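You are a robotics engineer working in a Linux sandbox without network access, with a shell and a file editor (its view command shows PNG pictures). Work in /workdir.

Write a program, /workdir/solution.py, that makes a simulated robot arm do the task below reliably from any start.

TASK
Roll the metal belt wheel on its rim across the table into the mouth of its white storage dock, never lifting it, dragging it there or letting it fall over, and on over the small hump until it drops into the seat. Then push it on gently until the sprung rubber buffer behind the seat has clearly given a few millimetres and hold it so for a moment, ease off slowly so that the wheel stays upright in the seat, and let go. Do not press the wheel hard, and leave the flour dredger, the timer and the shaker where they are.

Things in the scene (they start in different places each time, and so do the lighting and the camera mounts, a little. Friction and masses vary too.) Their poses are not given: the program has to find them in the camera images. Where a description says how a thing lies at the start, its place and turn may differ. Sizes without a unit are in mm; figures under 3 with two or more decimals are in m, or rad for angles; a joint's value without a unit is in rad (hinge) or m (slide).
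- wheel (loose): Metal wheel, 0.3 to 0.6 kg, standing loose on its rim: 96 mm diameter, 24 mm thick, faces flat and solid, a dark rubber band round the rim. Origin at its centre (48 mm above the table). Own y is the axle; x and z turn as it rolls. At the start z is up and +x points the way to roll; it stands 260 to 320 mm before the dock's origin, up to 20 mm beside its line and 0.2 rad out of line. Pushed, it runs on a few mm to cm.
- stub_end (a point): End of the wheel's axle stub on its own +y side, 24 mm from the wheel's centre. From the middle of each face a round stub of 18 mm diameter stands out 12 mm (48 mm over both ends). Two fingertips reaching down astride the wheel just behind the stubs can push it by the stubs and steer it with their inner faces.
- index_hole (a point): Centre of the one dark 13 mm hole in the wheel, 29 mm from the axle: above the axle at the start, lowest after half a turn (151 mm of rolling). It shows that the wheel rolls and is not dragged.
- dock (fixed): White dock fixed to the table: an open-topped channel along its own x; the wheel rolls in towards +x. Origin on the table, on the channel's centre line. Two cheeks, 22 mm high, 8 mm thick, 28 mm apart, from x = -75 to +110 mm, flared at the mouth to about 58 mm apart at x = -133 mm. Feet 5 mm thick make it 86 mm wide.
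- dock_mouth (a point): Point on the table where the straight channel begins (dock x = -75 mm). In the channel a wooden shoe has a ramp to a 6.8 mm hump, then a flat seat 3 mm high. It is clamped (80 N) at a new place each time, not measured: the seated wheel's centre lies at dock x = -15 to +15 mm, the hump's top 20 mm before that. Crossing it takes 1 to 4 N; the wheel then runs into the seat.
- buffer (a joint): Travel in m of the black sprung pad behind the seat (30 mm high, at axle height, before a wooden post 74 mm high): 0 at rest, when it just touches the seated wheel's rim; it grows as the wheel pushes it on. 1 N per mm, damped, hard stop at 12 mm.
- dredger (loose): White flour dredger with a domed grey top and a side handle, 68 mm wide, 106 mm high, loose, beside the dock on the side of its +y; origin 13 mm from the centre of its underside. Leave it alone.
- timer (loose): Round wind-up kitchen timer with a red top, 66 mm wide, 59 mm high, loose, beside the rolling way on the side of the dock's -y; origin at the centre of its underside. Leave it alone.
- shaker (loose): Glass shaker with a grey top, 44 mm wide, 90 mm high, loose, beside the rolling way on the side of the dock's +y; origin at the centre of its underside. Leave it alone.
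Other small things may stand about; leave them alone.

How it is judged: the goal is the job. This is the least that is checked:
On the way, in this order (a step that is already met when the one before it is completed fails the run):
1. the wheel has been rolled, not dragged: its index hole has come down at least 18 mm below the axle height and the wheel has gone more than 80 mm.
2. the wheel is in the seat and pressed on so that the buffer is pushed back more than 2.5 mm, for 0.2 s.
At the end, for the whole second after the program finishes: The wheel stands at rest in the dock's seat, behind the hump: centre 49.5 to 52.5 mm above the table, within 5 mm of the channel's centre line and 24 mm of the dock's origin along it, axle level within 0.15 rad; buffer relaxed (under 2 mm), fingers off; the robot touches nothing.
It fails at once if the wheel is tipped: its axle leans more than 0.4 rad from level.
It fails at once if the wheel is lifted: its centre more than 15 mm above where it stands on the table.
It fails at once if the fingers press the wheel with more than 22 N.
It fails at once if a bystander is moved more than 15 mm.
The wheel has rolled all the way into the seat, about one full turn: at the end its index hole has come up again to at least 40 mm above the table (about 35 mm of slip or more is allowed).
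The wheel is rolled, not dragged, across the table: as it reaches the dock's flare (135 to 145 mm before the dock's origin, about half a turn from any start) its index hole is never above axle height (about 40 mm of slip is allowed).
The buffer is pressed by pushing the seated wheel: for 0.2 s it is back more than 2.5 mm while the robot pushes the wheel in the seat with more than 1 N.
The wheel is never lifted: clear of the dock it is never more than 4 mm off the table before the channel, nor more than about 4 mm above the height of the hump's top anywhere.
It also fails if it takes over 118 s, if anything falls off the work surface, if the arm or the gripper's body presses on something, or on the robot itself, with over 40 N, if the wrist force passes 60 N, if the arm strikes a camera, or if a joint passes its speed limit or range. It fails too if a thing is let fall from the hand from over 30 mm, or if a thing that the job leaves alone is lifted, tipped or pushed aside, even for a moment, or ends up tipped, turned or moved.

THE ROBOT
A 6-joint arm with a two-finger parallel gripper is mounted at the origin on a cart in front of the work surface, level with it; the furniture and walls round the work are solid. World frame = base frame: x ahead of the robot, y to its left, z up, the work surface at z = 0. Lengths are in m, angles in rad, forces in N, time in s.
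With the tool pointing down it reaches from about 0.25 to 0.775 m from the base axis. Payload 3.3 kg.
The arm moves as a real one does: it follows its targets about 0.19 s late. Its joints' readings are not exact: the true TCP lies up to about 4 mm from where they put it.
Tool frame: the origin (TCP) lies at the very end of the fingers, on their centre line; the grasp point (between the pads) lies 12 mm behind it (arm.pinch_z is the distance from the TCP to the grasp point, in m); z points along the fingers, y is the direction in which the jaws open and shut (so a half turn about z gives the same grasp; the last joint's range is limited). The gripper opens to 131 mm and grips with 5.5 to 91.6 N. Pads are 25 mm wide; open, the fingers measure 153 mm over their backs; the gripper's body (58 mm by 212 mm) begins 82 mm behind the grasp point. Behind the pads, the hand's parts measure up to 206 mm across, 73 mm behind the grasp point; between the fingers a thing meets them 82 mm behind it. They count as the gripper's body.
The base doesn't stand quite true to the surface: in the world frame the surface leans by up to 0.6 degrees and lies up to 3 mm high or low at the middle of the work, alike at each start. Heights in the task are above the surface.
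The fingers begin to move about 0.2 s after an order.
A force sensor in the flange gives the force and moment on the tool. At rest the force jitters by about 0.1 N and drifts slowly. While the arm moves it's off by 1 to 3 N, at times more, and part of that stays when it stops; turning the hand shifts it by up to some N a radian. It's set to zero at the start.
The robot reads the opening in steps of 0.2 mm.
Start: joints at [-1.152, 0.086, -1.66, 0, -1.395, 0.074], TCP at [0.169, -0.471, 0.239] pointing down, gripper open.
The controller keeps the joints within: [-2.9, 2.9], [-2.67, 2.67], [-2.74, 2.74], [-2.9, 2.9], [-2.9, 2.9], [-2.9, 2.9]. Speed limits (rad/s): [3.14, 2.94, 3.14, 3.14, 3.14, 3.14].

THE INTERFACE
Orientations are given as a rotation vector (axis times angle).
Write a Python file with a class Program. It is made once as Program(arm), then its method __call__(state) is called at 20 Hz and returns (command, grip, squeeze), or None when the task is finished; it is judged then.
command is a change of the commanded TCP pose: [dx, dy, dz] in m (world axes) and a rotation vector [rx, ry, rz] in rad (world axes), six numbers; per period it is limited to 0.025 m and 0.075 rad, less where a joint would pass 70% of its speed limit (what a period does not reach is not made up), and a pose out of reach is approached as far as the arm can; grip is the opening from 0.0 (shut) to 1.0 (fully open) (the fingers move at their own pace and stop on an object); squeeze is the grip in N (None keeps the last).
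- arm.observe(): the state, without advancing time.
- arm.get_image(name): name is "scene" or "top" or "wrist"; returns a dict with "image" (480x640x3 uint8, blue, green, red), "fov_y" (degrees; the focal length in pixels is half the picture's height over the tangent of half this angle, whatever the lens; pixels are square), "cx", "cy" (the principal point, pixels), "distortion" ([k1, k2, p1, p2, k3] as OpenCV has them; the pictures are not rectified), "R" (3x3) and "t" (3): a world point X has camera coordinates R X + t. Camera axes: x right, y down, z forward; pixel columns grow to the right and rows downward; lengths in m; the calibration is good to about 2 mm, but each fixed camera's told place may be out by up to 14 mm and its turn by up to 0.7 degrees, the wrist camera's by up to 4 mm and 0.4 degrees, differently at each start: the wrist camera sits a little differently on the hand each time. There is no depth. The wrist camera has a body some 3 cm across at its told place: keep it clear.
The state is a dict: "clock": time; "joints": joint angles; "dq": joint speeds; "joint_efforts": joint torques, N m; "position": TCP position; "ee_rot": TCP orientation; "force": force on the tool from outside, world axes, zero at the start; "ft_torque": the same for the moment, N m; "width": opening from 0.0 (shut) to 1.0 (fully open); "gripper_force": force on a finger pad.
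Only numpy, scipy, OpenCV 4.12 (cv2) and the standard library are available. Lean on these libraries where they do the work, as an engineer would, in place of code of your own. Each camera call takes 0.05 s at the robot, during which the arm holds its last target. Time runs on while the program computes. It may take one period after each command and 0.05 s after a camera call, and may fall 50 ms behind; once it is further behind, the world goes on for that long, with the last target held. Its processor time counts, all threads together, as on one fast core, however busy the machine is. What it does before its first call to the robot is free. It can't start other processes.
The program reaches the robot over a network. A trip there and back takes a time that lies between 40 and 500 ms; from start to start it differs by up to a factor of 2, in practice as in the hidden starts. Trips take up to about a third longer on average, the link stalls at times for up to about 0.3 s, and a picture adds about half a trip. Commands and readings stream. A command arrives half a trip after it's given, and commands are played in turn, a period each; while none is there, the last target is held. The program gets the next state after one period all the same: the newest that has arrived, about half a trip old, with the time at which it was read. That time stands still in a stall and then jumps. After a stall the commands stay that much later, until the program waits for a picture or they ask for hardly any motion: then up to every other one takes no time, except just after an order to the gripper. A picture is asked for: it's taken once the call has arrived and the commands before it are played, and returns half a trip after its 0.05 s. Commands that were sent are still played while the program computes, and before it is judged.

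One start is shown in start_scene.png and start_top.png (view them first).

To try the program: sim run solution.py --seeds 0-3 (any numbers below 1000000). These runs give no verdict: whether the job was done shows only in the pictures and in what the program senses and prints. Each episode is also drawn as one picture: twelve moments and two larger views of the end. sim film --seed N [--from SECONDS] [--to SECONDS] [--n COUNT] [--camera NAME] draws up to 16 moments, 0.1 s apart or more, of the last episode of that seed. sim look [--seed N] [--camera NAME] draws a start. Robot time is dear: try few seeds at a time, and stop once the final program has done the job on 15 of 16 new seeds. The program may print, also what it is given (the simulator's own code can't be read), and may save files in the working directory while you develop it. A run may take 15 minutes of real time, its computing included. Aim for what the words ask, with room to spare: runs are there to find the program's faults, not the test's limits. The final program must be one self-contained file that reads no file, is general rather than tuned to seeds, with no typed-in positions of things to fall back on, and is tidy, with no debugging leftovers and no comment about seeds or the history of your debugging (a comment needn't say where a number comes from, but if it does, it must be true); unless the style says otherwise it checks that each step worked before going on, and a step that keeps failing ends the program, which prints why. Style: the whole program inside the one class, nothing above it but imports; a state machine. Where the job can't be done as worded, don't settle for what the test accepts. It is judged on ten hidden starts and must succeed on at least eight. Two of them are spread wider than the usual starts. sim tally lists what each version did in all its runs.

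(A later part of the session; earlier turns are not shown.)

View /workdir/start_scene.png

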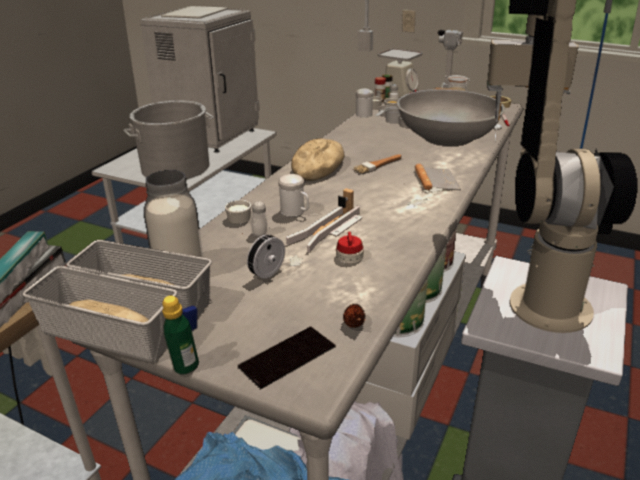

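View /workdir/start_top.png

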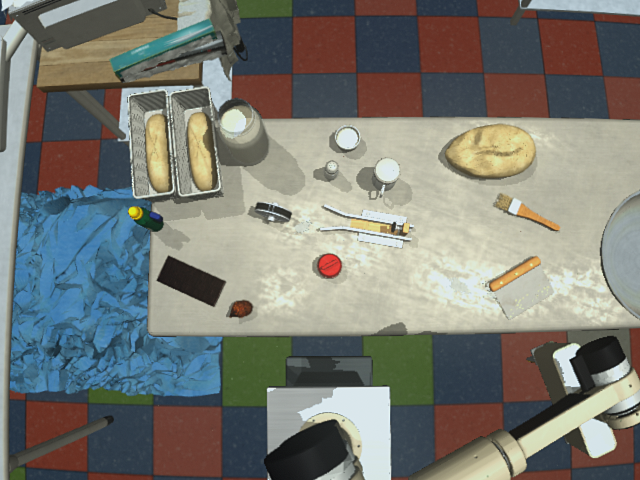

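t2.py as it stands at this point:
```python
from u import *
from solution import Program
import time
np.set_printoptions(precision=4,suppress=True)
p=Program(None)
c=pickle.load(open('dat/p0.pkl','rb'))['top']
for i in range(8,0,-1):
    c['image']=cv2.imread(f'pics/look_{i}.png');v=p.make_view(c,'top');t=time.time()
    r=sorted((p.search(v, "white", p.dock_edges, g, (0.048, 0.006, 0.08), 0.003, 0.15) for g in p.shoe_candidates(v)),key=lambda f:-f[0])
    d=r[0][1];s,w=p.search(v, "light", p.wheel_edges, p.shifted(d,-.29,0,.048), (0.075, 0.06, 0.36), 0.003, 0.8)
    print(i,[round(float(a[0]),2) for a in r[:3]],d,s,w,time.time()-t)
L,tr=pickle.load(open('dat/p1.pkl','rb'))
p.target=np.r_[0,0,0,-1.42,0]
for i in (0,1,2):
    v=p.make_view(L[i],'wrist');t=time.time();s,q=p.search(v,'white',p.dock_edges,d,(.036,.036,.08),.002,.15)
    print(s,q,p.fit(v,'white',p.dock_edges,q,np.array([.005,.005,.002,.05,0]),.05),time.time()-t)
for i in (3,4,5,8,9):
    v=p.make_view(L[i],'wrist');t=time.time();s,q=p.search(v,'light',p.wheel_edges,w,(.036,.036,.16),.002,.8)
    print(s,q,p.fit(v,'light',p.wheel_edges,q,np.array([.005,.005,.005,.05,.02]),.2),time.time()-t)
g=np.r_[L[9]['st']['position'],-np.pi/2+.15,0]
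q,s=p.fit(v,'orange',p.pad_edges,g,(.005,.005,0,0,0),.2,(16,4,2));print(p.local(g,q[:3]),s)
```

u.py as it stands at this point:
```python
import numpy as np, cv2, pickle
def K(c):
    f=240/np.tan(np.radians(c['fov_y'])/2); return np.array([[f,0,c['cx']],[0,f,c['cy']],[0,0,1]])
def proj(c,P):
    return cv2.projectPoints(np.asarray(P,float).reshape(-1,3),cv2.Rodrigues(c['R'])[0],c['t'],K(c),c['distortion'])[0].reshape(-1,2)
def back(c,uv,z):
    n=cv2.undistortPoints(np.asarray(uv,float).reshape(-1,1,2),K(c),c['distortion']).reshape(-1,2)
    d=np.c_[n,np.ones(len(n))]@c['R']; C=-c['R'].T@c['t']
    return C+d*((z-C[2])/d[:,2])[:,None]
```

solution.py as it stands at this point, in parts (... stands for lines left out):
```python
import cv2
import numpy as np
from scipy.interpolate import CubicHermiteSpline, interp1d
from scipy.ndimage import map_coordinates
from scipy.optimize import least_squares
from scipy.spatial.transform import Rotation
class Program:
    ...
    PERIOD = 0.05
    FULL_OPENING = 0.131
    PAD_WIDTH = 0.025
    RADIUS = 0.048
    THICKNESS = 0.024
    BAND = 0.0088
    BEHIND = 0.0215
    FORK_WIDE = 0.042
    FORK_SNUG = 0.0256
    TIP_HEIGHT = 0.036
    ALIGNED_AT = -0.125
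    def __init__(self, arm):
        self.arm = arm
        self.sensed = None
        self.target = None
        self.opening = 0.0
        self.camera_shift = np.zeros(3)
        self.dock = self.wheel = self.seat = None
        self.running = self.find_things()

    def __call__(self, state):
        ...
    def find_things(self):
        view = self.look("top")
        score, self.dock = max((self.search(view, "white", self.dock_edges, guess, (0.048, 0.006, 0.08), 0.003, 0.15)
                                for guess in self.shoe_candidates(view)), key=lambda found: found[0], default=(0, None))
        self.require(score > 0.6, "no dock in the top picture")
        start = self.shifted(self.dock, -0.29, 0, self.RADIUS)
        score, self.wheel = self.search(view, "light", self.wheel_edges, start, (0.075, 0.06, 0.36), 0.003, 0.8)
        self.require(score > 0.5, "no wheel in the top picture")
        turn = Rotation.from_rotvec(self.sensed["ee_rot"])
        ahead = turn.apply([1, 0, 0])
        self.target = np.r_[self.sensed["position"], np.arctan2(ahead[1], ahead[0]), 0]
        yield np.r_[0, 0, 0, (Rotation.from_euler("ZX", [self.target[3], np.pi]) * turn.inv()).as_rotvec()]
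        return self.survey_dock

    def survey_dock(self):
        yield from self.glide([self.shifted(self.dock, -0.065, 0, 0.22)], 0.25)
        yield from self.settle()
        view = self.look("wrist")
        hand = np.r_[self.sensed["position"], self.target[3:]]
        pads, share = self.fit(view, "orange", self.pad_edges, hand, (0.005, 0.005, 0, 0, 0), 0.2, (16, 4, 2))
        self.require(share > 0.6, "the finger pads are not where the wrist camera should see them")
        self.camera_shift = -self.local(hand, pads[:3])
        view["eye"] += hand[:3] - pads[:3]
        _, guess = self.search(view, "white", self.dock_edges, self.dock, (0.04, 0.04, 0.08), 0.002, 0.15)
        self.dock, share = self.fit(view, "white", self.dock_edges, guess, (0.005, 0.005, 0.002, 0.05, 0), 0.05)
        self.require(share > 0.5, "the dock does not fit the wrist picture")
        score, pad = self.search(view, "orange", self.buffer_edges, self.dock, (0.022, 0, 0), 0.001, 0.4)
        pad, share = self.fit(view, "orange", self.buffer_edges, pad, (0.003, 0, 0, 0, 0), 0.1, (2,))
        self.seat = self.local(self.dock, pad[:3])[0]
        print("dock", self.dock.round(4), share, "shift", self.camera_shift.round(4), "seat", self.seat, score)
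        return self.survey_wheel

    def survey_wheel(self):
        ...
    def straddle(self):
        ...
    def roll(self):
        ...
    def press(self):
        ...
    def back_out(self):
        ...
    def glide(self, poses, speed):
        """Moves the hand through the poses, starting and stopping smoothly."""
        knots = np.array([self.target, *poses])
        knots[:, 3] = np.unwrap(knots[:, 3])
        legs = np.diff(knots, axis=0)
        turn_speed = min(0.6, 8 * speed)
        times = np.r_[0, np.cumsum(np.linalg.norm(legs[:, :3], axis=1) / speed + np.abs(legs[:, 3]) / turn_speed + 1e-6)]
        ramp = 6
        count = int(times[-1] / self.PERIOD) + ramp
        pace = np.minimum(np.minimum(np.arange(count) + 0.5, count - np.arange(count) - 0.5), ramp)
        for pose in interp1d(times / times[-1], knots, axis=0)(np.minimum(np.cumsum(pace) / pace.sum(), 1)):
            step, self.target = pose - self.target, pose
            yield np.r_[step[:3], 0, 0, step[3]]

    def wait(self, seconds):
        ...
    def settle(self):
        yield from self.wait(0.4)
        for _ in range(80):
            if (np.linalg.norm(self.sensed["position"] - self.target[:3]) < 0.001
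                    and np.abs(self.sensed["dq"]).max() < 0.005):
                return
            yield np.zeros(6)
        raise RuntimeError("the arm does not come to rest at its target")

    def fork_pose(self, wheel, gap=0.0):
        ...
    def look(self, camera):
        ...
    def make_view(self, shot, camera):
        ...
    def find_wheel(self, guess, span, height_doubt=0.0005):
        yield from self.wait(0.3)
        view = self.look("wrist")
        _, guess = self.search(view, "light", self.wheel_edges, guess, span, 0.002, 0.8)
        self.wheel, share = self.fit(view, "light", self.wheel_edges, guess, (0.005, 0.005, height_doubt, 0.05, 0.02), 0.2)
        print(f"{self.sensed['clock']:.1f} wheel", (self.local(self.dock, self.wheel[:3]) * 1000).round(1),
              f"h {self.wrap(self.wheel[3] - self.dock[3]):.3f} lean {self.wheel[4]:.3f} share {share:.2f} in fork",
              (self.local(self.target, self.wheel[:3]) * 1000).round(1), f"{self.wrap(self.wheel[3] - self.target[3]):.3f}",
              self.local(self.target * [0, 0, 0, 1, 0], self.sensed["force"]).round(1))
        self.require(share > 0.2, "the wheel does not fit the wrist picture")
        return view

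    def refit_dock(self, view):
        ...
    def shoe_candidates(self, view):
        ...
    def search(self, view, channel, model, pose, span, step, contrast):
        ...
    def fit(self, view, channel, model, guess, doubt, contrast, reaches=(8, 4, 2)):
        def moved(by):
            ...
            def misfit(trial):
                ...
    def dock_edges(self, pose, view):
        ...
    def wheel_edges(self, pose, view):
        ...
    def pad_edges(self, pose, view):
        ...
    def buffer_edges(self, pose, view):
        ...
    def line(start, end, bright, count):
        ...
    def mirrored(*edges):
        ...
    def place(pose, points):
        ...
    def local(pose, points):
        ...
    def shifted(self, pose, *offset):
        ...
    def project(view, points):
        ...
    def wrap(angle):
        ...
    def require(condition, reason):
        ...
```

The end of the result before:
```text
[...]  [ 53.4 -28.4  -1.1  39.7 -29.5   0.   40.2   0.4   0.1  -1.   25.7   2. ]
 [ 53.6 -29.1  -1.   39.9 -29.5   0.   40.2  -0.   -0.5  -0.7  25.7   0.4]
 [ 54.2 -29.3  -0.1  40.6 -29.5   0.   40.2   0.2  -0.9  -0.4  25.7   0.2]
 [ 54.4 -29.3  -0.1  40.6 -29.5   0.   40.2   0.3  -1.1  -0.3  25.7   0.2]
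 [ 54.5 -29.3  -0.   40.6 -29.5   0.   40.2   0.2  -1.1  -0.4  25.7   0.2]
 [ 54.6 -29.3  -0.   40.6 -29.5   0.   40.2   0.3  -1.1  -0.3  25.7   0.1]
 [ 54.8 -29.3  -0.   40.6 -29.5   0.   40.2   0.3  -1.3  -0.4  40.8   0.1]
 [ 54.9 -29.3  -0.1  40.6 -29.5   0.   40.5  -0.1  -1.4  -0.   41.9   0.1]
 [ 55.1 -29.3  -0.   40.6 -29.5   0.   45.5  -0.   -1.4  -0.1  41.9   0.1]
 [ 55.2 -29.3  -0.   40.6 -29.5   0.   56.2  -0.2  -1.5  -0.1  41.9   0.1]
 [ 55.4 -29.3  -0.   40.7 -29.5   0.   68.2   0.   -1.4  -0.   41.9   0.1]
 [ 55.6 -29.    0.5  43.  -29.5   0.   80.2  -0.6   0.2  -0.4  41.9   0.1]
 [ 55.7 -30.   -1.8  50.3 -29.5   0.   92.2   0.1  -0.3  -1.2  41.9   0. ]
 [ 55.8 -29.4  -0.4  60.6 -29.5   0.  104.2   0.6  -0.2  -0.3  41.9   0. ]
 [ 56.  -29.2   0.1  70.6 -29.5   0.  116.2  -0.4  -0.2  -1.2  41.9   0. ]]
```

```bash
cd /workdir; cat > solution.py <<'E'
import cv2
import numpy as np
from scipy.interpolate import CubicHermiteSpline, interp1d
from scipy.ndimage import map_coordinates
from scipy.optimize import least_squares
from scipy.spatial.transform import Rotation


class Program:
    """Rolls the belt wheel into its dock, with the fingers held astride it as a loose fork.

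    The fork pushes the axle stubs and steers with its inner faces. The wrist camera rides
    ahead of the fingers, over the wheel, and measures wheel, dock and buffer between pushes.

    Each state is a generator that yields arm commands and returns the next state. A state
    whose check fails raises RuntimeError and is tried again, a few times at most.
    A pose is (x, y, z, yaw, lean) in the world frame. Lengths are in m, angles in rad.
    """

    PERIOD = 0.05
    TRIES = 3
    DEADLINE = 108.0            # s; leaves time to back out
    FORCE_LIMIT = 16.0          # N
    SQUEEZE = 5.5               # N

    FULL_OPENING = 0.131
    PAD_WIDTH = 0.025
    FORK_WIDE = 0.042           # opening for getting on and off the wheel
    FORK_SNUG = 0.0256          # opening for rolling
    TIP_HEIGHT = 0.036          # below the axle, above the dock's cheeks
    BEHIND = 0.0215             # from the TCP to the axle while the fingers touch the stubs

    RADIUS = 0.048
    THICKNESS = 0.024
    BAND = 0.0088               # half the width of the dark band

    ALIGNED_AT = -0.125         # dock x by which the wheel should be on the centre line
    CHANNEL_AT = -0.095         # dock x from which the cheeks guide it
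    BUFFER_AIM = 0.0048
    BUFFER_ENOUGH = 0.004
    BUFFER_RELAXED = 0.0012

    def __init__(self, arm):
        self.arm = arm
        self.sensed = None
        self.target = None                  # commanded pose of the hand
        self.opening = 0.0
        self.astride = False
        self.camera_shift = np.zeros(3)     # correction of the wrist camera's place, in the hand's frame
        self.dock = None
        self.wheel = None
        self.level = None                   # height of the table
        self.seat = None                    # dock x of the seated wheel's centre
        self.buffer_rest = None             # dock x of the back of the relaxed buffer pad
        self.failures = 0
        self.state = self.find_things
        self.steps = self.state()

    def __call__(self, state):
        self.sensed = state
        while self.state is not None:
            try:
                return next(self.steps), self.opening / self.FULL_OPENING, self.SQUEEZE
            except StopIteration as done:
                self.failures = 0
                self.state = done.value
            except RuntimeError as reason:
                self.failures += 1
                print(f"{self.state.__name__} failed: {reason}")
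                if self.failures < self.TRIES:
                    self.steps = self.retry()
                    continue
                print("Giving up: that step keeps failing.")
                self.state = self.back_out
            if self.state is not None:
                if state["clock"] > self.DEADLINE and self.state != self.back_out:
                    print("Giving up: out of time.")
                    self.state = self.back_out
                self.steps = self.state()
        return None

    # ------------------------------------------------------------------ states

    def find_things(self):
        """Finds dock and wheel roughly in the top picture and points the tool straight down."""
        view = self.look("top")
        matches = [self.search(view, "white", self.dock_edges, guess, (0.048, 0.006, 0.08), 0.003, 0.15)
                   for guess in self.shoe_candidates(view)]
        score, self.dock = max(matches, key=lambda match: match[0], default=(0, None))
        self.require(score > 0.55, "no dock in the top picture")
        start = self.shifted(self.dock, -0.29, 0, self.RADIUS)
        score, self.wheel = self.search(view, "light", self.wheel_edges, start, (0.081, 0.06, 0.44), 0.003, 0.8)
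        self.require(score > 0.4, "no wheel in the top picture")
        turn = Rotation.from_rotvec(self.sensed["ee_rot"])
        ahead = turn.apply([1, 0, 0])
        self.target = np.r_[self.sensed["position"], np.arctan2(ahead[1], ahead[0]), 0]
        upright = Rotation.from_euler("ZX", [self.target[3], np.pi])
        yield np.r_[0, 0, 0, (upright * turn.inv()).as_rotvec()]
        return self.survey_dock

    def survey_dock(self):
        """Calibrates the wrist camera on the shut fingers, then measures the dock and its seat."""
        yield from self.glide([self.shifted(self.dock * [1, 1, 0, 1, 0], -0.065, 0, 0.22)], 0.25)
        yield from self.settle()
        self.camera_shift = np.zeros(3)
        view = self.look("wrist")
        hand = np.r_[self.sensed["position"], self.target[3:]]
        pads, share = self.fit(view, "orange", self.pad_edges, hand, (0.005, 0.005, 0, 0, 0), 0.2, (16, 4, 2))
        self.require(share > 0.6, "the finger pads are not where the wrist camera should see them")
        self.camera_shift = -self.local(hand, pads[:3])
        view["eye"] += hand[:3] - pads[:3]

        _, guess = self.search(view, "white", self.dock_edges, self.dock, (0.04, 0.04, 0.08), 0.002, 0.15)
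        dock, share = self.fit(view, "white", self.dock_edges, guess, (0.005, 0.005, 0.002, 0.05, 0), 0.05, (5, 3, 2))
        self.require(share > 0.5, "the dock does not fit the wrist picture")
        self.dock = dock
        self.seat = self.find_seat(view, 0.0, 0.026)
        print("dock", self.dock.round(4), round(share, 2), "shift", self.camera_shift.round(4), "seat", round(self.seat, 4))  #DBG
        return self.survey_wheel

    def survey_wheel(self):
        """Measures the wheel from above, then again from where the fork will go down."""
        self.opening = self.FORK_WIDE
        yield from self.glide([self.shifted(self.wheel, -0.04, 0, 0.11)], 0.2)
        yield from self.find_wheel(self.wheel, (0.04, 0.04, 0.16))
        yield from self.glide([self.shifted(self.wheel, -self.BEHIND - 0.008, 0, 0.075)], 0.08)
        yield from self.find_wheel(self.wheel, (0.004, 0.004, 0.04))
        self.require(abs(self.wheel[2] - self.RADIUS) < 0.014, "the wheel does not stand at table height")
        self.level = self.dock[2] = self.wheel[2] - self.RADIUS
        return self.straddle

    def straddle(self):
        """Lowers the fork behind the stubs, centres it and narrows it."""
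        self.astride = True
        yield from self.glide([self.fork_pose(self.wheel, gap=0.008)], 0.05, guarded=True)
        yield from self.find_wheel(self.wheel, (0.006, 0.004, 0.04))
        ahead, aside, _ = self.local(self.target, self.wheel[:3])
        self.require(ahead > self.BEHIND and abs(aside) < 0.005, "the wheel is not in the fork")
        yield from self.glide([self.fork_pose(self.wheel, gap=0.004)], 0.02, guarded=True)
        self.opening = self.FORK_SNUG
        yield from self.wait_for(lambda: abs(self.sensed["width"] * self.FULL_OPENING - self.opening) < 0.0006,
                                 "the fingers do not reach their opening")
        return self.roll

    def roll(self):
        """Pushes the wheel one short stretch along a curve that merges into the dock's centre line."""
        x, y, _ = self.local(self.dock, self.wheel[:3])
        if x > self.CHANNEL_AT:
            return self.climb
        heading = self.wheel[3] - self.dock[3]
        path = CubicHermiteSpline([x, max(self.ALIGNED_AT, x + 0.06)], [y, 0], [np.tan(heading), 0])
        longest = 0.030 if x < -0.18 else 0.022
        length = np.clip(0.08 / (abs(path(x, 2)) + 1e-6), 0.012, longest)
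        wheels = [self.shifted(self.dock, along, path(along), 0) + [0, 0, 0, np.arctan(path(along, 1)), 0]
                  for along in np.linspace(x, x + length, 8)]
        # The fork has to turn through its play before it turns the wheel.
        play = (self.FORK_SNUG - self.THICKNESS) / self.PAD_WIDTH
        lead = play * np.clip((wheels[-1][3] - wheels[0][3]) / 0.04, -1, 1)
        print(f"   plan {length*1000:.0f} -> y {path(x + length)*1000:.1f} h {np.arctan(path(x + length, 1)):.3f} lead {lead:.3f}")  #DBG
        yield from self.glide([self.fork_pose(wheel) + [0, 0, 0, lead, 0] for wheel in wheels], 0.025, guarded=True)
        view = yield from self.find_wheel_in_fork()
        if -0.20 < x + length < -0.11:
            self.refit_dock(view)
        return self.roll

    def climb(self):
        """Pushes the wheel along the channel onto the ramp and measures the seat from close by."""
        yield from self.glide([self.fork_pose(self.wheel), self.on_line(self.seat - 0.032)], 0.025, guarded=True)
        view = yield from self.find_wheel_in_fork()
        self.require(abs(self.local(self.dock, self.wheel[:3])[1]) < 0.005, "the wheel is not in the channel")
        self.seat = self.find_seat(view, self.seat, 0.007)
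        print("   seat", round(self.seat, 4))  #DBG
        return self.cross_hump

    def cross_hump(self):
        """Pushes the wheel over the hump, stopping short of the seat so that it drops in freely."""
        yield from self.glide([self.on_line(self.seat - 0.007)], 0.015, guarded=True)
        yield from self.wait(0.9)
        view = self.look("wrist")
        # Against the black buffer the band has no front edge, so only a wheel left behind shows as such.
        guess = self.shifted(self.dock, self.seat - 0.012, 0, self.RADIUS + 0.003)
        score, wheel = self.search(view, "light", self.wheel_edges, guess, (0.022, 0.002, 0.04), 0.002, 0.8)
        self.require(score > 0.35 and self.local(self.dock, wheel[:3])[0] > self.seat - 0.010,
                     "the wheel has not dropped into the seat")
        self.buffer_rest = self.find_buffer(view)
        print("   crossed", round(score, 2), self.local(self.dock, wheel[:3]).round(4), "rest", round(self.buffer_rest - self.seat, 4))  #DBG
        return self.press

    def press(self):
        """Pushes on in small steps until the buffer is seen to have given, and holds it so."""
        along = self.seat + 0.003
        while along < self.seat + 0.012:
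            yield from self.glide([self.on_line(along)], 0.006, guarded=True)
            yield from self.wait(0.5)
            travel = self.find_buffer(self.look("wrist")) - self.buffer_rest
            print(f"   {self.sensed['clock']:.1f} at {1000*(along - self.seat):.1f} travel {travel*1000:.1f}", self.local(self.target * [0, 0, 0, 1, 0], self.sensed["force"]).round(1))  #DBG
            if travel > self.BUFFER_ENOUGH:
                yield from self.wait(1.0)
                print(f"Held the buffer {1000 * travel:.1f} mm back with {np.linalg.norm(self.sensed['force']):.0f} N.")
                return self.ease_off
            along += min(self.BUFFER_AIM - travel, 0.003)
        raise RuntimeError("the buffer does not give")

    def ease_off(self):
        """Draws back slowly until the fingers are off the stubs."""
        yield from self.glide([self.on_line(self.seat - 0.006)], 0.003)
        yield from self.wait(0.5)
        travel = self.find_buffer(self.look("wrist")) - self.buffer_rest
        print(f"   eased travel {travel*1000:.1f}", self.local(self.target * [0, 0, 0, 1, 0], self.sensed["force"]).round(1))  #DBG
        self.require(travel < self.BUFFER_RELAXED, "the buffer has not relaxed")
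        return self.let_go

    def let_go(self):
        """Lifts the fork off and checks that the wheel stands upright in the seat."""
        yield from self.withdraw()
        yield from self.wait(0.4)
        view = self.look("wrist")
        guess = self.shifted(self.dock, self.seat, 0, self.RADIUS + 0.003)
        wheel, share = self.fit(view, "light", self.wheel_back_edges, guess, (0.005, 0.003, 0.001, 0.05, 0.02), 0.2, (10, 4, 2))
        x, y, _ = self.local(self.dock, wheel[:3])
        print(f"   final {1000*(x - self.seat):.1f} {1000*y:.1f} {wheel[4]:.3f} {share:.2f} j6", self.sensed["joints"][5])  #DBG
        self.require(share > 0.5 and abs(x - self.seat) < 0.009 and abs(y) < 0.005 and abs(wheel[4]) < 0.1,
                     "the wheel is not seen upright in the seat")
        print("Done: the wheel stands in the seat.")

    def back_out(self):
        """Ends a failed job with the hand clear of the wheel."""
        yield from self.withdraw()

    def retry(self):
        """Takes any load off the wheel, looks for it afresh if it is on its way, and starts the state over."""
        if self.astride:
            yield from self.glide([self.shifted(self.target, -0.005, 0, 0)], 0.005)
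        yield from self.wait(0.5)
        if self.state in (self.roll, self.climb):
            yield from self.find_wheel_in_fork()
        return (yield from self.state())

    # ------------------------------------------------------------------ motion

    def glide(self, poses, speed, guarded=False):
        """Moves the hand through the poses, starting and stopping smoothly."""
        knots = np.array([self.target, *poses])
        knots[:, 3] = np.unwrap(knots[:, 3])
        legs = np.diff(knots, axis=0)
        turn_speed = min(0.6, 8 * speed)
        durations = np.linalg.norm(legs[:, :3], axis=1) / speed + np.abs(legs[:, 3]) / turn_speed + 1e-6
        path = interp1d(np.r_[0, np.cumsum(durations)], knots, axis=0, fill_value="extrapolate")
        ramp = 6
        ticks = np.arange(int(durations.sum() / self.PERIOD) + ramp) + 0.5
        pace = np.minimum(np.minimum(ticks, ticks[::-1]), ramp)
        for pose in path(durations.sum() * np.cumsum(pace) / pace.sum()):
            if guarded:
                self.require(np.linalg.norm(self.sensed["force"]) < self.FORCE_LIMIT, "the hand meets too much force")
            step, self.target = pose - self.target, pose
            yield np.r_[step[:3], 0, 0, step[3]]

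    def wait(self, seconds):
        for _ in range(round(seconds / self.PERIOD)):
            yield np.zeros(6)

    def wait_for(self, condition, reason):
        start = self.sensed["clock"]
        while not condition():
            self.require(self.sensed["clock"] < start + 4.0, reason)
            yield np.zeros(6)

    def settle(self):
        yield from self.wait(0.4)
        yield from self.wait_for(lambda: np.linalg.norm(self.sensed["position"] - self.target[:3]) < 0.002
                                 and np.abs(self.sensed["dq"]).max() < 0.005, "the arm does not come to rest at its target")

    def withdraw(self):
        if self.astride:
            self.opening = self.FORK_WIDE
            yield from self.wait(0.8)
            yield from self.glide([self.shifted(self.target, -0.003, 0, 0.03), self.shifted(self.target, -0.015, 0, 0.1)], 0.06)
            self.astride = False

    def fork_pose(self, wheel, gap=0.0):
        """Pose of the hand that has its fingers astride the wheel, the gap behind the stubs."""
        pose = self.shifted(wheel, -self.BEHIND - gap, 0, 0)
        pose[2] = self.level + self.TIP_HEIGHT
        return pose

    def on_line(self, along):
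        """Pose of the hand that has pushed the wheel to this dock x on the centre line."""
        return self.fork_pose(self.shifted(self.dock, along, 0, 0))

    # ------------------------------------------------------------------ measurements

    def look(self, camera):
        shot = self.arm.get_image(camera)
        self.sensed = self.arm.observe()
        return self.make_view(shot, camera)

    def make_view(self, shot, camera):
        """A rectified picture as logarithmic colour channels, with its pinhole camera."""
        focal = shot["image"].shape[0] / 2 / np.tan(np.radians(shot["fov_y"]) / 2)
        lens = np.array([[focal, 0, shot["cx"]], [0, focal, shot["cy"]], [0, 0, 1]])
        image = cv2.undistort(shot["image"], lens, np.asarray(shot["distortion"]))
        blue, green, red = cv2.split(np.log(image.astype(np.float32) + 10))
        turn = np.asarray(shot["R"])
        view = {"matrix": lens @ turn, "eye": -turn.T @ shot["t"], "corner": (636, 476),
                "white": blue, "light": (blue + green + red) / 3, "orange": red - blue, "red": red - green}
        if camera == "wrist":
            view["eye"] += self.place(self.target, self.camera_shift) - self.target[:3]
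            view["corner"] = (636, 315)     # the gripper's body hides the rows below
            # Wipes out the thin bright marks across the band.
            view["light"] = cv2.morphologyEx(view["light"], cv2.MORPH_OPEN, np.ones((9, 1), np.uint8))
        return view

    def shoe_candidates(self, view):
        """Dock poses, either way round, for each orange strip within reach."""
        mask = ((view["orange"] > 0.42) & (view["red"] < 0.5)).astype(np.uint8)
        for contour in cv2.findContours(mask, cv2.RETR_EXTERNAL, cv2.CHAIN_APPROX_SIMPLE)[0]:
            rays = np.c_[contour[:, 0], np.ones(len(contour))] @ np.linalg.inv(view["matrix"]).T
            outline = (view["eye"] - rays * view["eye"][2] / rays[:, 2:])[:, :2]
            centre, size, angle = cv2.minAreaRect(outline.astype(np.float32))
            if 0.010 < min(size) < 0.040 < max(size) < 0.190 and centre[0] > 0.2 and np.hypot(*centre) < 0.8:
                yaw = np.radians(angle + 90 * (size[1] > size[0]))
                yield np.r_[centre, 0, yaw, 0]
                yield np.r_[centre, 0, yaw - np.pi, 0]

    def find_wheel(self, guess, span):
        yield from self.wait(0.3)
        view = self.look("wrist")
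        _, guess = self.search(view, "light", self.wheel_edges, guess * [1, 1, 1, 1, 0], span, 0.002, 0.8)
        wheel, share = self.fit(view, "light", self.wheel_edges, guess, (0.005, 0.005, 0.004, 0.05, 0.02), 0.2, (8, 4, 2))
        print(f"{self.sensed['clock']:.1f} wheel", (self.local(self.dock, wheel[:3]) * 1000).round(1), f"h {wheel[3] - self.dock[3]:.3f} lean {wheel[4]:.3f} share {share:.2f} in fork", (self.local(self.target, wheel[:3]) * 1000).round(1), f"{wheel[3] - self.target[3]:.3f}", self.local(self.target * [0, 0, 0, 1, 0], self.sensed["force"]).round(1), "j6 %.2f" % self.sensed["joints"][5])  #DBG
        self.require(share > 0.7, "the wheel does not fit the wrist picture")
        wheel[3] = np.unwrap([self.dock[3], wheel[3]])[1]
        self.wheel = wheel
        return view

    def find_wheel_in_fork(self):
        """Measures the wheel, which may have run on ahead of the fingers."""
        guess = self.shifted(self.target, self.BEHIND + 0.012, 0, self.RADIUS - self.TIP_HEIGHT)
        view = yield from self.find_wheel(guess, (0.022, 0.004, 0.12))
        self.require(self.local(self.target, self.wheel[:3])[0] > self.BEHIND - 0.006, "the fingers have passed the stubs")
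        return view

    def refit_dock(self, view):
        """Refines the dock's pose from close by, on the edges that the wheel does not hide."""
        edges = self.dock_edges(self.dock, view)
        edges = edges[edges[:, 0] > self.local(self.dock, self.wheel[:3])[0] + self.RADIUS + 0.005]
        dock, share = self.fit(view, "white", lambda *_: edges, self.dock, (0.002, 0.002, 0, 0.001, 0), 0.05, (6, 3, 2))
        print("   refit", (self.local(self.dock, dock[:3]) * 1000).round(1), round(dock[3] - self.dock[3], 4), round(share, 2))  #DBG
        if share > 0.5:
            self.dock = dock

    def find_seat(self, view, guess, span):
        """Dock x of the seat, from the foot of the buffer pad seen against the orange shoe."""
        return self.find_cross_edge(view, "orange", guess + self.RADIUS, span, 0.036, -1) - self.RADIUS

    def find_buffer(self, view):
        """Dock x of the back of the buffer pad, seen against its metal washer."""
        return self.find_cross_edge(view, "light", self.seat + self.RADIUS + 0.012, 0.008, 0.064, 1)

    def find_cross_edge(self, view, channel, guess, span, height, bright):
        """Dock x of an edge of the buffer that runs across the channel at the given height."""
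        edges = self.line((0, -0.005, height), (0, 0.005, height), (bright, 0, 0), 12)
        _, pose = self.search(view, channel, lambda *_: edges, self.shifted(self.dock, guess, 0, 0), (span, 0, 0), 0.001, 1.0)
        pose, share = self.fit(view, channel, lambda *_: edges, pose, (0.003, 0, 0, 0, 0), 0.1, (3, 2))
        self.require(share > 0.6, "the buffer is not seen")
        return self.local(self.dock, pose[:3])[0]

    # ------------------------------------------------------------------ matching edge models to a picture

    def search(self, view, channel, model, pose, span, step, contrast):
        """Best (score, pose) on a grid of +-span (along, across, yaw) about the pose; scores reach 1."""
        edges = model(pose, view)
        edges = edges[self.project(view, self.place(pose, edges[:, :3]))[:, 1] < view["corner"][1]]
        self.require(len(edges) > 0, "what is looked for lies outside the picture")
        axes = [np.arange(-half, half + 1e-9, step) for half in span[:2]]
        shifts = self.place(pose, np.stack(np.meshgrid(*axes, [0.0]), -1).reshape(-1, 3)) - pose[:3]
        moves = (shifts @ view["matrix"].T).astype(np.float32)
        best = (-np.inf, pose)
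        for turn in np.arange(-span[2], span[2] + 1e-9, 0.04):
            turned = pose + [0, 0, 0, turn, 0]
            sides = []
            for side in (step, -step):
                points = self.place(turned, edges[:, :3] + side * edges[:, 3:])
                rays = ((points - view["eye"]) @ view["matrix"].T).astype(np.float32)
                u, v, depth = (rays[:, i] + moves[:, i, None] for i in range(3))
                sides.append(cv2.remap(view[channel], u / depth, v / depth, cv2.INTER_LINEAR,
                                       borderMode=cv2.BORDER_REPLICATE))
            scores = np.tanh((sides[0] - sides[1]) / contrast).mean(axis=1)
            if scores.max() > best[0]:
                best = (scores.max(), turned + np.r_[shifts[scores.argmax()], 0, 0])
        return best

    def fit(self, view, channel, model, guess, doubt, contrast, reaches):
        """Refines a pose on the edges found within each reach (pixels) in turn.

        The doubt says how far each coordinate of the guess may be off, in the guess's own axes.
        Returns the pose and the share of the model's visible edge points that lie on an edge.
        """
        def moved(by):
            return np.r_[self.place(guess, by[:3] * doubt[:3]), guess[3:] + by[3:] * doubt[3:]]

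        def misfit(by):
            error = self.project(view, self.place(moved(by), edges[:, :3])) - targets
            return np.r_[np.sum(error * normals, axis=1)[seen & found], 0.5 * by]

        change = np.zeros(5)
        for reach in reaches:
            pose = moved(change)
            edges = model(pose, view)
            pixels = self.project(view, self.place(pose, edges[:, :3]))
            normals = self.project(view, self.place(pose, edges[:, :3] + 0.001 * edges[:, 3:])) - pixels
            normals /= np.linalg.norm(normals, axis=1, keepdims=True)
            seen = np.all((pixels > 4) & (pixels < view["corner"]), axis=1)
            targets, found = self.snap(view[channel], pixels, normals, reach, contrast)
            result = least_squares(misfit, change, loss="soft_l1", f_scale=0.4, max_nfev=15)
            change = result.x
        return moved(change), np.sum(np.abs(result.fun[:-5]) < 1.0) / max(seen.sum(), 1)

    @staticmethod
    def snap(channel, pixels, normals, reach, contrast):
        """Moves each pixel along its normal onto a dark-to-bright edge; also tells which found one."""
        offsets = np.arange(-reach - 2, reach + 2.1, 0.25)
        probes = pixels[:, None] + offsets[:, None] * normals[:, None]
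        profile = np.exp(map_coordinates(channel, probes.T[::-1], order=1, mode="nearest").T)
        dark, bright, offsets = profile[:, :-8], profile[:, 8:], offsets[4:-4]
        # Ranking by inverse brightness prefers a dark thing's own edge to that of its shadow.
        rank = np.where(np.abs(offsets) <= reach, 1 / dark - 1 / bright, -np.inf)
        rise = (bright - dark) * (np.abs(offsets - offsets[rank.argmax(axis=1), None]) <= 2)
        peak = rise.max(axis=1)
        weight = np.clip(rise - 0.6 * peak[:, None], 0, None) + 1e-9
        return pixels + normals * (weight @ offsets / weight.sum(axis=1))[:, None], peak > contrast * profile.mean(axis=1)

    # ------------------------------------------------------------------ edge models
    # Each row is a point on an edge and the direction to its bright side, in the thing's own frame.

    def dock_edges(self, pose, view):
        """Both sides of the top of the flares and cheeks, and the outline of the feet."""
        return self.mirrored(self.line((-0.128, 0.0280, 0.022), (-0.079, 0.0156, 0.022), (0.26, 0.97, 0), 12),
                             self.line((-0.126, 0.0345, 0.022), (-0.079, 0.0222, 0.022), (-0.26, -0.97, 0), 12),
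                             self.line((-0.070, 0.0146, 0.022), (0.025, 0.0146, 0.022), (0, 1, 0), 16),
                             self.line((-0.070, 0.0212, 0.022), (-0.040, 0.0212, 0.022), (0, -1, 0), 6),
                             self.line((-0.026, 0.0426, 0.005), (0.080, 0.0426, 0.005), (0, -1, 0), 16),
                             self.line((-0.030, 0.0270, 0.005), (-0.030, 0.0400, 0.005), (1, 0, 0), 5))

    def wheel_edges(self, pose, view):
        """The outline of the dark band as seen from the camera."""
        eye = self.local(pose, view["eye"])
        middle = np.arctan2(eye[0], eye[2])
        half = np.arccos(self.RADIUS / np.hypot(eye[0], eye[2]))
        edges = [[self.RADIUS * np.sin(angle), self.BAND, self.RADIUS * np.cos(angle), 0, 1, 0]
                 for angle in middle + np.linspace(-1, 1, 30) * (half - 0.25)]
        for angle in (middle - half, middle + half):
            out = np.array([np.sin(angle), 0, np.cos(angle)])
            edges.append(self.line(self.RADIUS * out + (0, 0.001, 0), self.RADIUS * out + (0, 0.006, 0), out, 10))
        return self.mirrored(*edges)

    def wheel_back_edges(self, pose, view):
        """The same without its front end, which merges with the buffer."""
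        edges = self.wheel_edges(pose, view)
        return edges[edges[:, 0] < 0.8 * self.RADIUS]

    def pad_edges(self, pose, view):
        """The orange stripe that the two pads make when shut."""
        return self.mirrored(self.line((0.0105, 0.0027, 0.006), (0.0105, 0.0027, 0.040), (0, -1, 0), 16),
                             self.line((0.0105, 0.0005, 0.0), (0.0105, 0.0015, 0.0), (-1, 0, 0), 3))

    @staticmethod
    def line(start, end, bright, count):
        return np.hstack([np.linspace(start, end, count), np.tile(bright, (count, 1))])

    @staticmethod
    def mirrored(*edges):
        edges = np.vstack(edges)
        return np.vstack([edges, edges * [1, -1, 1, 1, -1, 1]])

    # ------------------------------------------------------------------ helpers

    @staticmethod
    def place(pose, points):
        """From the pose's frame to the world."""
        return Rotation.from_euler("ZX", pose[3:]).apply(points) + pose[:3]

    @staticmethod
    def local(pose, points):
        """From the world to the pose's frame."""
        return Rotation.from_euler("ZX", pose[3:]).apply(points - pose[:3], inverse=True)

    def shifted(self, pose, *offset):
        """The pose stood upright and moved along its own axes."""
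        upright = pose * [1, 1, 1, 1, 0]
        return np.r_[self.place(upright, offset), upright[3:]]

    @staticmethod
    def project(view, points):
        rays = (points - view["eye"]) @ view["matrix"].T
        return rays[:, :2] / rays[:, 2:]

    @staticmethod
    def require(condition, reason):
        if not condition:
            raise RuntimeError(reason)
E
sed -i "s/c\['state'\]=self.running.__name__/c['state']=self.state.__name__ if self.state else ''/; s/self.running=self.wait(0); //; s/c\[k\]=getattr(self,k,None)/c[k]=__import__('copy').copy(getattr(self,k,None))/" wrap.txt
sed -i "s/,\.05),time/,.05,(5,3,2)),time/; s/,\.2),time/,.2,(8,4,2)),time/" t2.py; python3 t2.py | tail -9
python3 - <<'E'
from u import *
from solution import Program
S,tr=pickle.load(open('dat/r_16079.pkl','rb'))
p=Program(None);p.dock=S[-1]['dock'].copy();p.dock[2]=-.0025;p.camera_shift=S[-1]['camera_shift'];p.seat=-.005
for i in range(12,24):
    p.target=S[i]['target'];v=p.make_view(S[i],'wrist')
    try: print(i, p.find_seat(v,-.004,.007) if i<14 else p.find_buffer(v)-.048, p.find_cross_edge(v,'orange',.087,.008,.074,-1) if i>14 else '')
    except RuntimeError as e: print(i,e)
E
```

```text
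0.9344169 [ 0.5446 -0.1873  0.     -1.3905  0.    ] (array([ 0.5442, -0.1874, -0.006 , -1.3917,  0.    ]), np.float64(0.9769230769230769)) 0.04936814308166504
0.91217595 [ 0.5446 -0.1873  0.     -1.3905  0.    ] (array([ 0.5443, -0.1876, -0.0049, -1.392 ,  0.    ]), np.float64(0.991869918699187)) 0.03910470008850098
0.8381693 [ 0.5446 -0.1873  0.     -1.3905  0.    ] (array([ 0.544 , -0.1884, -0.0057, -1.3938,  0.    ]), np.float64(0.9529411764705882)) 0.04233741760253906
0.68174493 [ 0.5045  0.1052  0.048  -1.3905  0.    ] (array([ 0.5039,  0.1045,  0.0443, -1.3748,  0.0069]), np.float64(1.0)) 0.04363298416137695
0.70305747 [ 0.5049  0.1033  0.048  -1.3905  0.    ] (array([ 0.5041,  0.1044,  0.0447, -1.375 ,  0.0064]), np.float64(1.0)) 0.042333364486694336
0.68302315 [ 0.5025  0.1049  0.048  -1.3905  0.    ] (array([ 0.5039,  0.1041,  0.0451, -1.374 ,  0.007 ]), np.float64(1.0)) 0.044768571853637695
0.6827458 [ 0.5025  0.1049  0.048  -1.3905  0.    ] (array([ 0.5039,  0.1041,  0.045 , -1.3739,  0.0059]), np.float64(1.0)) 0.0442962646484375
0.68188906 [ 0.5025  0.1049  0.048  -1.3905  0.    ] (array([ 0.5039,  0.1041,  0.0449, -1.3736,  0.0056]), np.float64(1.0)) 0.04330110549926758
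[-0.0004  0.0011  0.    ] 0.9473684210526315
12 -0.005183883608069151 
13 -0.005706939614492715 
14 0.0019649448520878687 
15 0.002542840909272752 0.08306994841586894
16 0.004543418596920576 0.08306328464146391
17 0.005748411506516941 0.0830942814053379
18 0.007032045298973173 0.08310264242729576
19 0.008277345841386119 0.0831207893234058
20 0.008286580416232418 0.08311334327779185
21 0.007589718935604159 0.08311851820698629
22 0.0020664350127007694 0.0830381402438819
23 0.0012954456667174097 0.08265493334361458
```

```bash
cd /workdir; python3 - <<'E'
s=open('solution.py').read()
s=s.replace("BUFFER_AIM = 0.0048","BUFFER_AIM = 0.0046").replace("BUFFER_ENOUGH = 0.004","BUFFER_ENOUGH = 0.0038")
s=s.replace("    THICKNESS = 0.024\n","    STUB_RADIUS = 0.009\n    THICKNESS = 0.024\n")
s=s.replace('''            yield from self.glide([self.on_line(along)], 0.006, guarded=True)
''','''            # Rising with the surface of the turning stubs keeps the fingers from rubbing on them.
            rise = (along - self.seat) * self.STUB_RADIUS / self.RADIUS
            yield from self.glide([self.shifted(self.on_line(along), 0, 0, rise)], 0.004, guarded=True)
''')
s=s.replace('''        along = self.seat + 0.003
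''','''        yield from self.glide([self.on_line(self.seat - 0.001)], 0.008, guarded=True)
        along = self.seat + 0.003
''')
s=s.replace("self.RADIUS + 0.012, 0.008, 0.064","self.RADIUS + 0.011, 0.007, 0.064")
open('solution.py','w').write(s)
E
cat solution.py wrap.txt > dev.py; sim run dev.py --seeds 4,5,8
```

```text
seed 4: ran (66.02 s, 0.33 s of it while the program computed)
  peaks (forces smoothed over 0.04 s; joint_speed as a share of its limit): {'wrist_N': 7.46, 'joint_speed': 0.19}
  printed:
    dock [ 0.476  -0.1862 -0.0065 -1.7384  0.    ] 0.97 shift [-0.003   0.0017 -0.    ] seat 0.0047
    8.0 wheel [-296.7   11.4   47.6] h 0.148 lean 0.005 share 1.00 in fork [  38.9    8.7 -116.9] 0.000 [-2.3  0.7 -0.5] j6 1.92
    9.8 wheel [-296.4   11.6   48.4] h 0.147 lean 0.007 share 1.00 in fork [ 29.8   0.2 -74.2] -0.000 [-1.   0.5  0.4] j6 1.90
    12.8 wheel [-296.5   11.8   48.6] h 0.147 lean 0.007 share 1.00 in fork [29.4  0.3 12.6] 0.000 [-2.1  0.2  0.6] j6 1.90
       plan 14 -> y 13.3 h 0.074 lead -0.064
    16.8 wheel [-283.1   13.8   48.8] h 0.088 lean 0.005 share 1.00 in fork [21.2  1.9 12.8] 0.079 [-3.3 -0.6  2.4] j6 2.00
       plan 14 -> y 14.6 h 0.015 lead -0.064
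    18.9 wheel [-268.6   15.    48.8] h 0.027 lean 0.003 share 1.00 in fork [21.6  1.8 12.8] 0.076 [-2.8 -1.4  1.4] j6 2.03
       plan 16 -> y 14.8 h -0.045 lead -0.064
    21.3 wheel [-253.    15.1   48.8] h -0.039 lean 0.003 share 1.00 in fork [21.4  1.7 12.8] 0.070 [-3.2 -2.4  1.7] j6 2.07
       plan 18 -> y 13.8 h -0.106 lead -0.064
    23.6 wheel [-234.8   14.    48.6] h -0.100 lean 0.002 share 1.00 in fork [21.2  1.5 12.6] 0.070 [-3.2 -1.8  1.7] j6 2.10
       plan 24 -> y 10.7 h -0.156 lead -0.064
    26.1 wheel [-210.6   11.    48.7] h -0.147 lean 0.001 share 1.00 in fork [21.3  1.6 12.7] 0.074 [-4.5 -1.2  1.8] j6 2.11
       plan 30 -> y 6.1 h -0.170 lead -0.037
    28.8 wheel [-181.1    6.6   48.8] h -0.146 lean 0.004 share 1.00 in fork [20.9  1.2 12.8] 0.061 [-2.8 -1.   0.8] j6 2.04
       refit [-0.8  0.4  0. ] -0.0 0.9
       plan 30 -> y 2.0 h -0.117 lead 0.045
    32.0 wheel [-150.5    1.7   48.7] h -0.139 lean 0.009 share 1.00 in fork [21.3 -1.2 12.7] -0.067 [-2.7 -0.6  1. ] j6 1.85
       refit [-0.1 -0.1  0. ] -0.0 0.78
       plan 13 -> y 0.5 h -0.071 lead 0.064
    34.2 wheel [-138.1    0.5   48.5] h -0.079 lean 0.009 share 1.00 in fork [21.1 -1.4 12.5] -0.073 [-3.2  0.   2.8] j6 1.76
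       refit [ 1.3 -0.1  0. ] -0.0009 0.79
       plan 18 -> y -0.3 h -0.015 lead 0.064
    36.5 wheel [-121.7   -0.4   48.7] h -0.024 lean 0.008 share 1.00 in fork [21.2 -1.5 12.7] -0.072 [-4.   0.   2.3] j6 1.67
       refit [ 0. -0.  0.] -0.0001 0.83
       plan 22 -> y -0.5 h 0.012 lead 0.056
    38.8 wheel [-100.3   -0.9   48.5] h -0.003 lean 0.010 share 1.00 in fork [20.9 -1.5 12.5] -0.071 [-3.3 -0.5  2. ] j6 1.61
       plan 22 -> y -0.6 h 0.020 lead 0.037
    41.3 wheel [-78.6  -0.9  48.7] h -0.000 lean 0.010 share 1.00 in fork [21.1 -1.1 12.7] -0.057 [-2.6  0.4  0.7] j6 1.58
    44.9 wheel [-28.9  -0.6  54.7] h -0.003 lean 0.004 share 1.00 in fork [19.9 -0.6 18.7] -0.003 [-5.5 -2.   4.7] j6 1.53
       seat 0.0047
       crossed 0.8 [0.0127 0.     0.051 ] rest 0.0549
       51.9 at 3.0 travel 2.2 [-6.3  0.5 -0.2]
       53.9 at 5.4 travel 4.1 [-8.6 -0.2 -0.2]
    Held the buffer 4.1 mm back with 9 N.
       eased travel -0.1 [-2.1 -0.5  0.7]
       final -1.5 -1.2 0.007 1.00 j6 1.5129737162064338
    Done: the wheel stands in the seat.
    saved 14173
seed 5: ran (61.7 s, 0.74 s of it while the program computed)
  peaks (forces smoothed over 0.04 s; joint_speed as a share of its limit): {'wrist_N': 5.62, 'joint_speed': 0.2}
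  printed:
    dock [ 0.4485 -0.1083 -0.0042 -1.6645  0.    ] 0.99 shift [-0.0045  0.0028 -0.    ] seat -0.0113
    8.1 wheel [-296.3   -5.8   45.5] h -0.181 lean 0.005 share 1.00 in fork [  37.6   -4.3 -116.8] -0.016 [-0.   2.2 -0.3] j6 2.33
    9.9 wheel [-296.2   -5.6   46.1] h -0.180 lean 0.005 share 1.00 in fork [ 29.6   0.3 -74.4] 0.001 [-0.5  2.3  0.9] j6 2.34
    12.7 wheel [-296.4   -5.2   49. ] h -0.180 lean 0.005 share 1.00 in fork [29.2  0.3 13. ] 0.000 [0.1 2.1 0.3] j6 2.34
       plan 15 -> y -7.4 h -0.108 lead 0.064
    16.4 wheel [-281.4   -7.5   48.9] h -0.121 lean 0.008 share 1.00 in fork [21.4 -1.5 12.9] -0.077 [-0.7  2.4  1.5] j6 2.17
       plan 16 -> y -8.8 h -0.048 lead 0.064
    18.6 wheel [-265.3   -9.    48.9] h -0.060 lean 0.005 share 1.00 in fork [21.3 -1.6 12.9] -0.076 [-1.1  1.6  2.2] j6 2.09
       plan 18 -> y -9.4 h 0.010 lead 0.064
    21.0 wheel [-247.4   -9.5   48.9] h -0.001 lean 0.007 share 1.00 in fork [21.5 -1.4 12.9] -0.076 [-0.2  1.9  2.1] j6 2.00
       plan 21 -> y -8.8 h 0.065 lead 0.064
    23.4 wheel [-227.5   -9.1   49.3] h 0.054 lean 0.004 share 0.91 in fork [20.6 -1.6 13.3] -0.075 [-0.6  1.5  1.4] j6 1.91
       plan 26 -> y -6.9 h 0.110 lead 0.064
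    26.1 wheel [-201.6   -6.8   48.8] h 0.108 lean 0.007 share 1.00 in fork [21.5 -1.3 12.8] -0.066 [-0.5  1.5  1.3] j6 1.81
       plan 30 -> y -3.3 h 0.115 lead 0.011
    28.9 wheel [-172.2   -3.2   48.9] h 0.100 lean 0.006 share 1.00 in fork [21.  -0.1 12.9] -0.027 [-0.2  1.1  0.9] j6 1.80
       refit [ 0.3 -0.6  0. ] -0.0001 0.71
       plan 22 -> y -0.9 h 0.054 lead -0.064
    31.5 wheel [-150.2   -0.5   49. ] h 0.062 lean 0.002 share 1.00 in fork [21.7  1.8 13. ] 0.072 [-1.   1.5  2.5] j6 1.89
       refit [-0.   0.3  0. ] 0.0 0.87
       plan 22 -> y -0.0 h 0.015 lead -0.064
    33.9 wheel [-127.8    0.3   49. ] h 0.023 lean 0.002 share 1.00 in fork [21.9  1.8 13. ] 0.072 [-0.8  2.1  1.6] j6 1.88
       refit [0.4 0.3 0. ] -0.0003 0.98
       plan 22 -> y 0.2 h -0.002 lead -0.040
    36.3 wheel [-105.9    0.9   49.1] h 0.025 lean 0.001 share 1.00 in fork [21.7  1.6 13.1] 0.067 [-1.3  1.6  0.6] j6 1.83
       plan 22 -> y 0.9 h -0.023 lead -0.064
    38.6 wheel [-83.7   1.2  49.1] h -0.017 lean 0.003 share 1.00 in fork [21.6  1.8 13.1] 0.070 [-0.4  1.9  1. ] j6 1.82
    41.8 wheel [-44.2   0.6  55.7] h -0.005 lean 0.012 share 1.00 in fork [20.6  0.6 19.7] -0.005 [-1.4  2.   1.3] j6 1.65
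       seat -0.0116
       crossed 0.85 [-0.0036  0.002   0.051 ] rest 0.054
       48.6 at 3.0 travel 3.5 [-5.2  1.7 -0.4]
       50.2 at 4.1 travel 4.7 [-4.8  0.9 -1.7]
    Held the buffer 4.7 mm back with 5 N.
       eased travel -0.0 [0.4 1.4 0.2]
       final -2.6 0.0 0.003 1.00 j6 1.6254607918798265
    Done: the wheel stands in the seat.
    saved 10501
seed 8: ran (56.89 s, 0.68 s of it while the program computed)
  peaks (forces smoothed over 0.04 s; joint_speed as a share of its limit): {'wrist_N': 7.08, 'joint_speed': 0.18}
  printed:
    dock [ 0.4681 -0.2468 -0.0044 -1.4618  0.    ] 0.9 shift [ 0.0016  0.0004 -0.    ] seat 0.0141
    7.1 wheel [-295.6   -5.1   47.4] h -0.159 lean 0.001 share 1.00 in fork [  33.7   -3.8 -115. ] -0.006 [-2.5 -1.3 -0.2] j6 1.88
    8.8 wheel [-295.3   -4.7   48.5] h -0.159 lean 0.003 share 1.00 in fork [ 29.7   0.4 -73.8] -0.000 [-2.4 -1.8  0.5] j6 1.88
    11.6 wheel [-295.    -4.2   48.8] h -0.159 lean 0.001 share 1.00 in fork [29.7  0.6 12.8] 0.000 [-2.1 -1.5 -0.6] j6 1.88
       plan 17 -> y -6.3 h -0.087 lead 0.064
    15.4 wheel [-275.5   -6.5   48.8] h -0.093 lean 0.005 share 1.00 in fork [23.8 -1.5 12.8] -0.071 [-2.2 -0.6  1.1] j6 1.69
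       plan 19 -> y -7.6 h -0.022 lead 0.064
    17.9 wheel [-254.3   -7.7   49. ] h -0.032 lean 0.002 share 1.00 in fork [23.6 -1.6 13. ] -0.074 [-2.4 -0.4  0.5] j6 1.57
       plan 21 -> y -7.6 h 0.035 lead 0.064
    20.3 wheel [-230.7   -7.6   48.8] h 0.032 lean 0.005 share 1.00 in fork [23.7 -1.6 12.8] -0.067 [-2.  -0.5  0.3] j6 1.46
       plan 28 -> y -5.8 h 0.088 lead 0.064
    22.9 wheel [-200.3   -5.6   49.1] h 0.083 lean 0.004 share 1.00 in fork [23.7 -1.5 13.1] -0.070 [-1.1  0.2  0.6] j6 1.34
       plan 30 -> y -2.7 h 0.096 lead 0.022
    25.6 wheel [-168.5   -2.5   49.1] h 0.078 lean 0.002 share 1.00 in fork [23.4 -0.5 13.1] -0.039 [-1.2 -0.2  0. ] j6 1.30
       refit [ 0.5 -0.3  0. ] 0.0 1.0
       plan 22 -> y -0.9 h 0.048 lead -0.049
    28.4 wheel [-144.5   -0.3   49.1] h 0.071 lean -0.000 share 1.00 in fork [23.9  1.6 13.1] 0.072 [-2.4 -1.   1.4] j6 1.37
       refit [0.2 0.  0. ] -0.0001 1.0
       plan 20 -> y 0.3 h 0.009 lead -0.064
    30.7 wheel [-122.3    0.5   49.3] h 0.018 lean 0.005 share 1.00 in fork [23.9  1.7 13.3] 0.073 [-3.4  0.6  2.2] j6 1.38
       refit [0.8 0.1 0. ] -0.0005 1.0
       plan 22 -> y 0.4 h -0.008 lead -0.043
    33.0 wheel [-98.1   0.9  49.4] h 0.020 lean 0.006 share 1.00 in fork [24.5  1.6 13.4] 0.070 [-2.5 -0.7  1. ] j6 1.32
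       plan 22 -> y 0.8 h -0.022 lead -0.064
    35.3 wheel [-73.6   0.8  49.7] h -0.017 lean 0.015 share 1.00 in fork [24.   1.6 13.7] 0.069 [-2.9  1.   2.6] j6 1.31
    39.2 wheel [-16.6   0.6  56.6] h 0.014 lean 0.017 share 1.00 in fork [22.8  0.6 20.6] 0.014 [-3.8  1.5  2.8] j6 1.11
       seat 0.0125
       crossed 0.84 [0.0225 0.     0.051 ] rest 0.0558
       46.0 at 3.0 travel 4.5 [-7.4  0.9 -2.8]
    Held the buffer 4.5 mm back with 8 N.
       eased travel -1.1 [-1.3 -0.3 -0.2]
       final -2.7 0.5 0.007 1.00 j6 1.0957244033363263
    Done: the wheel stands in the seat.
    saved 1389
seed 4 drawn, picture: /workdir/pics/film_7_4.png
seed 5 drawn, picture: /workdir/pics/film_7_5.png
seed 8 drawn, picture: /workdir/pics/film_7_8.png
3 run
```

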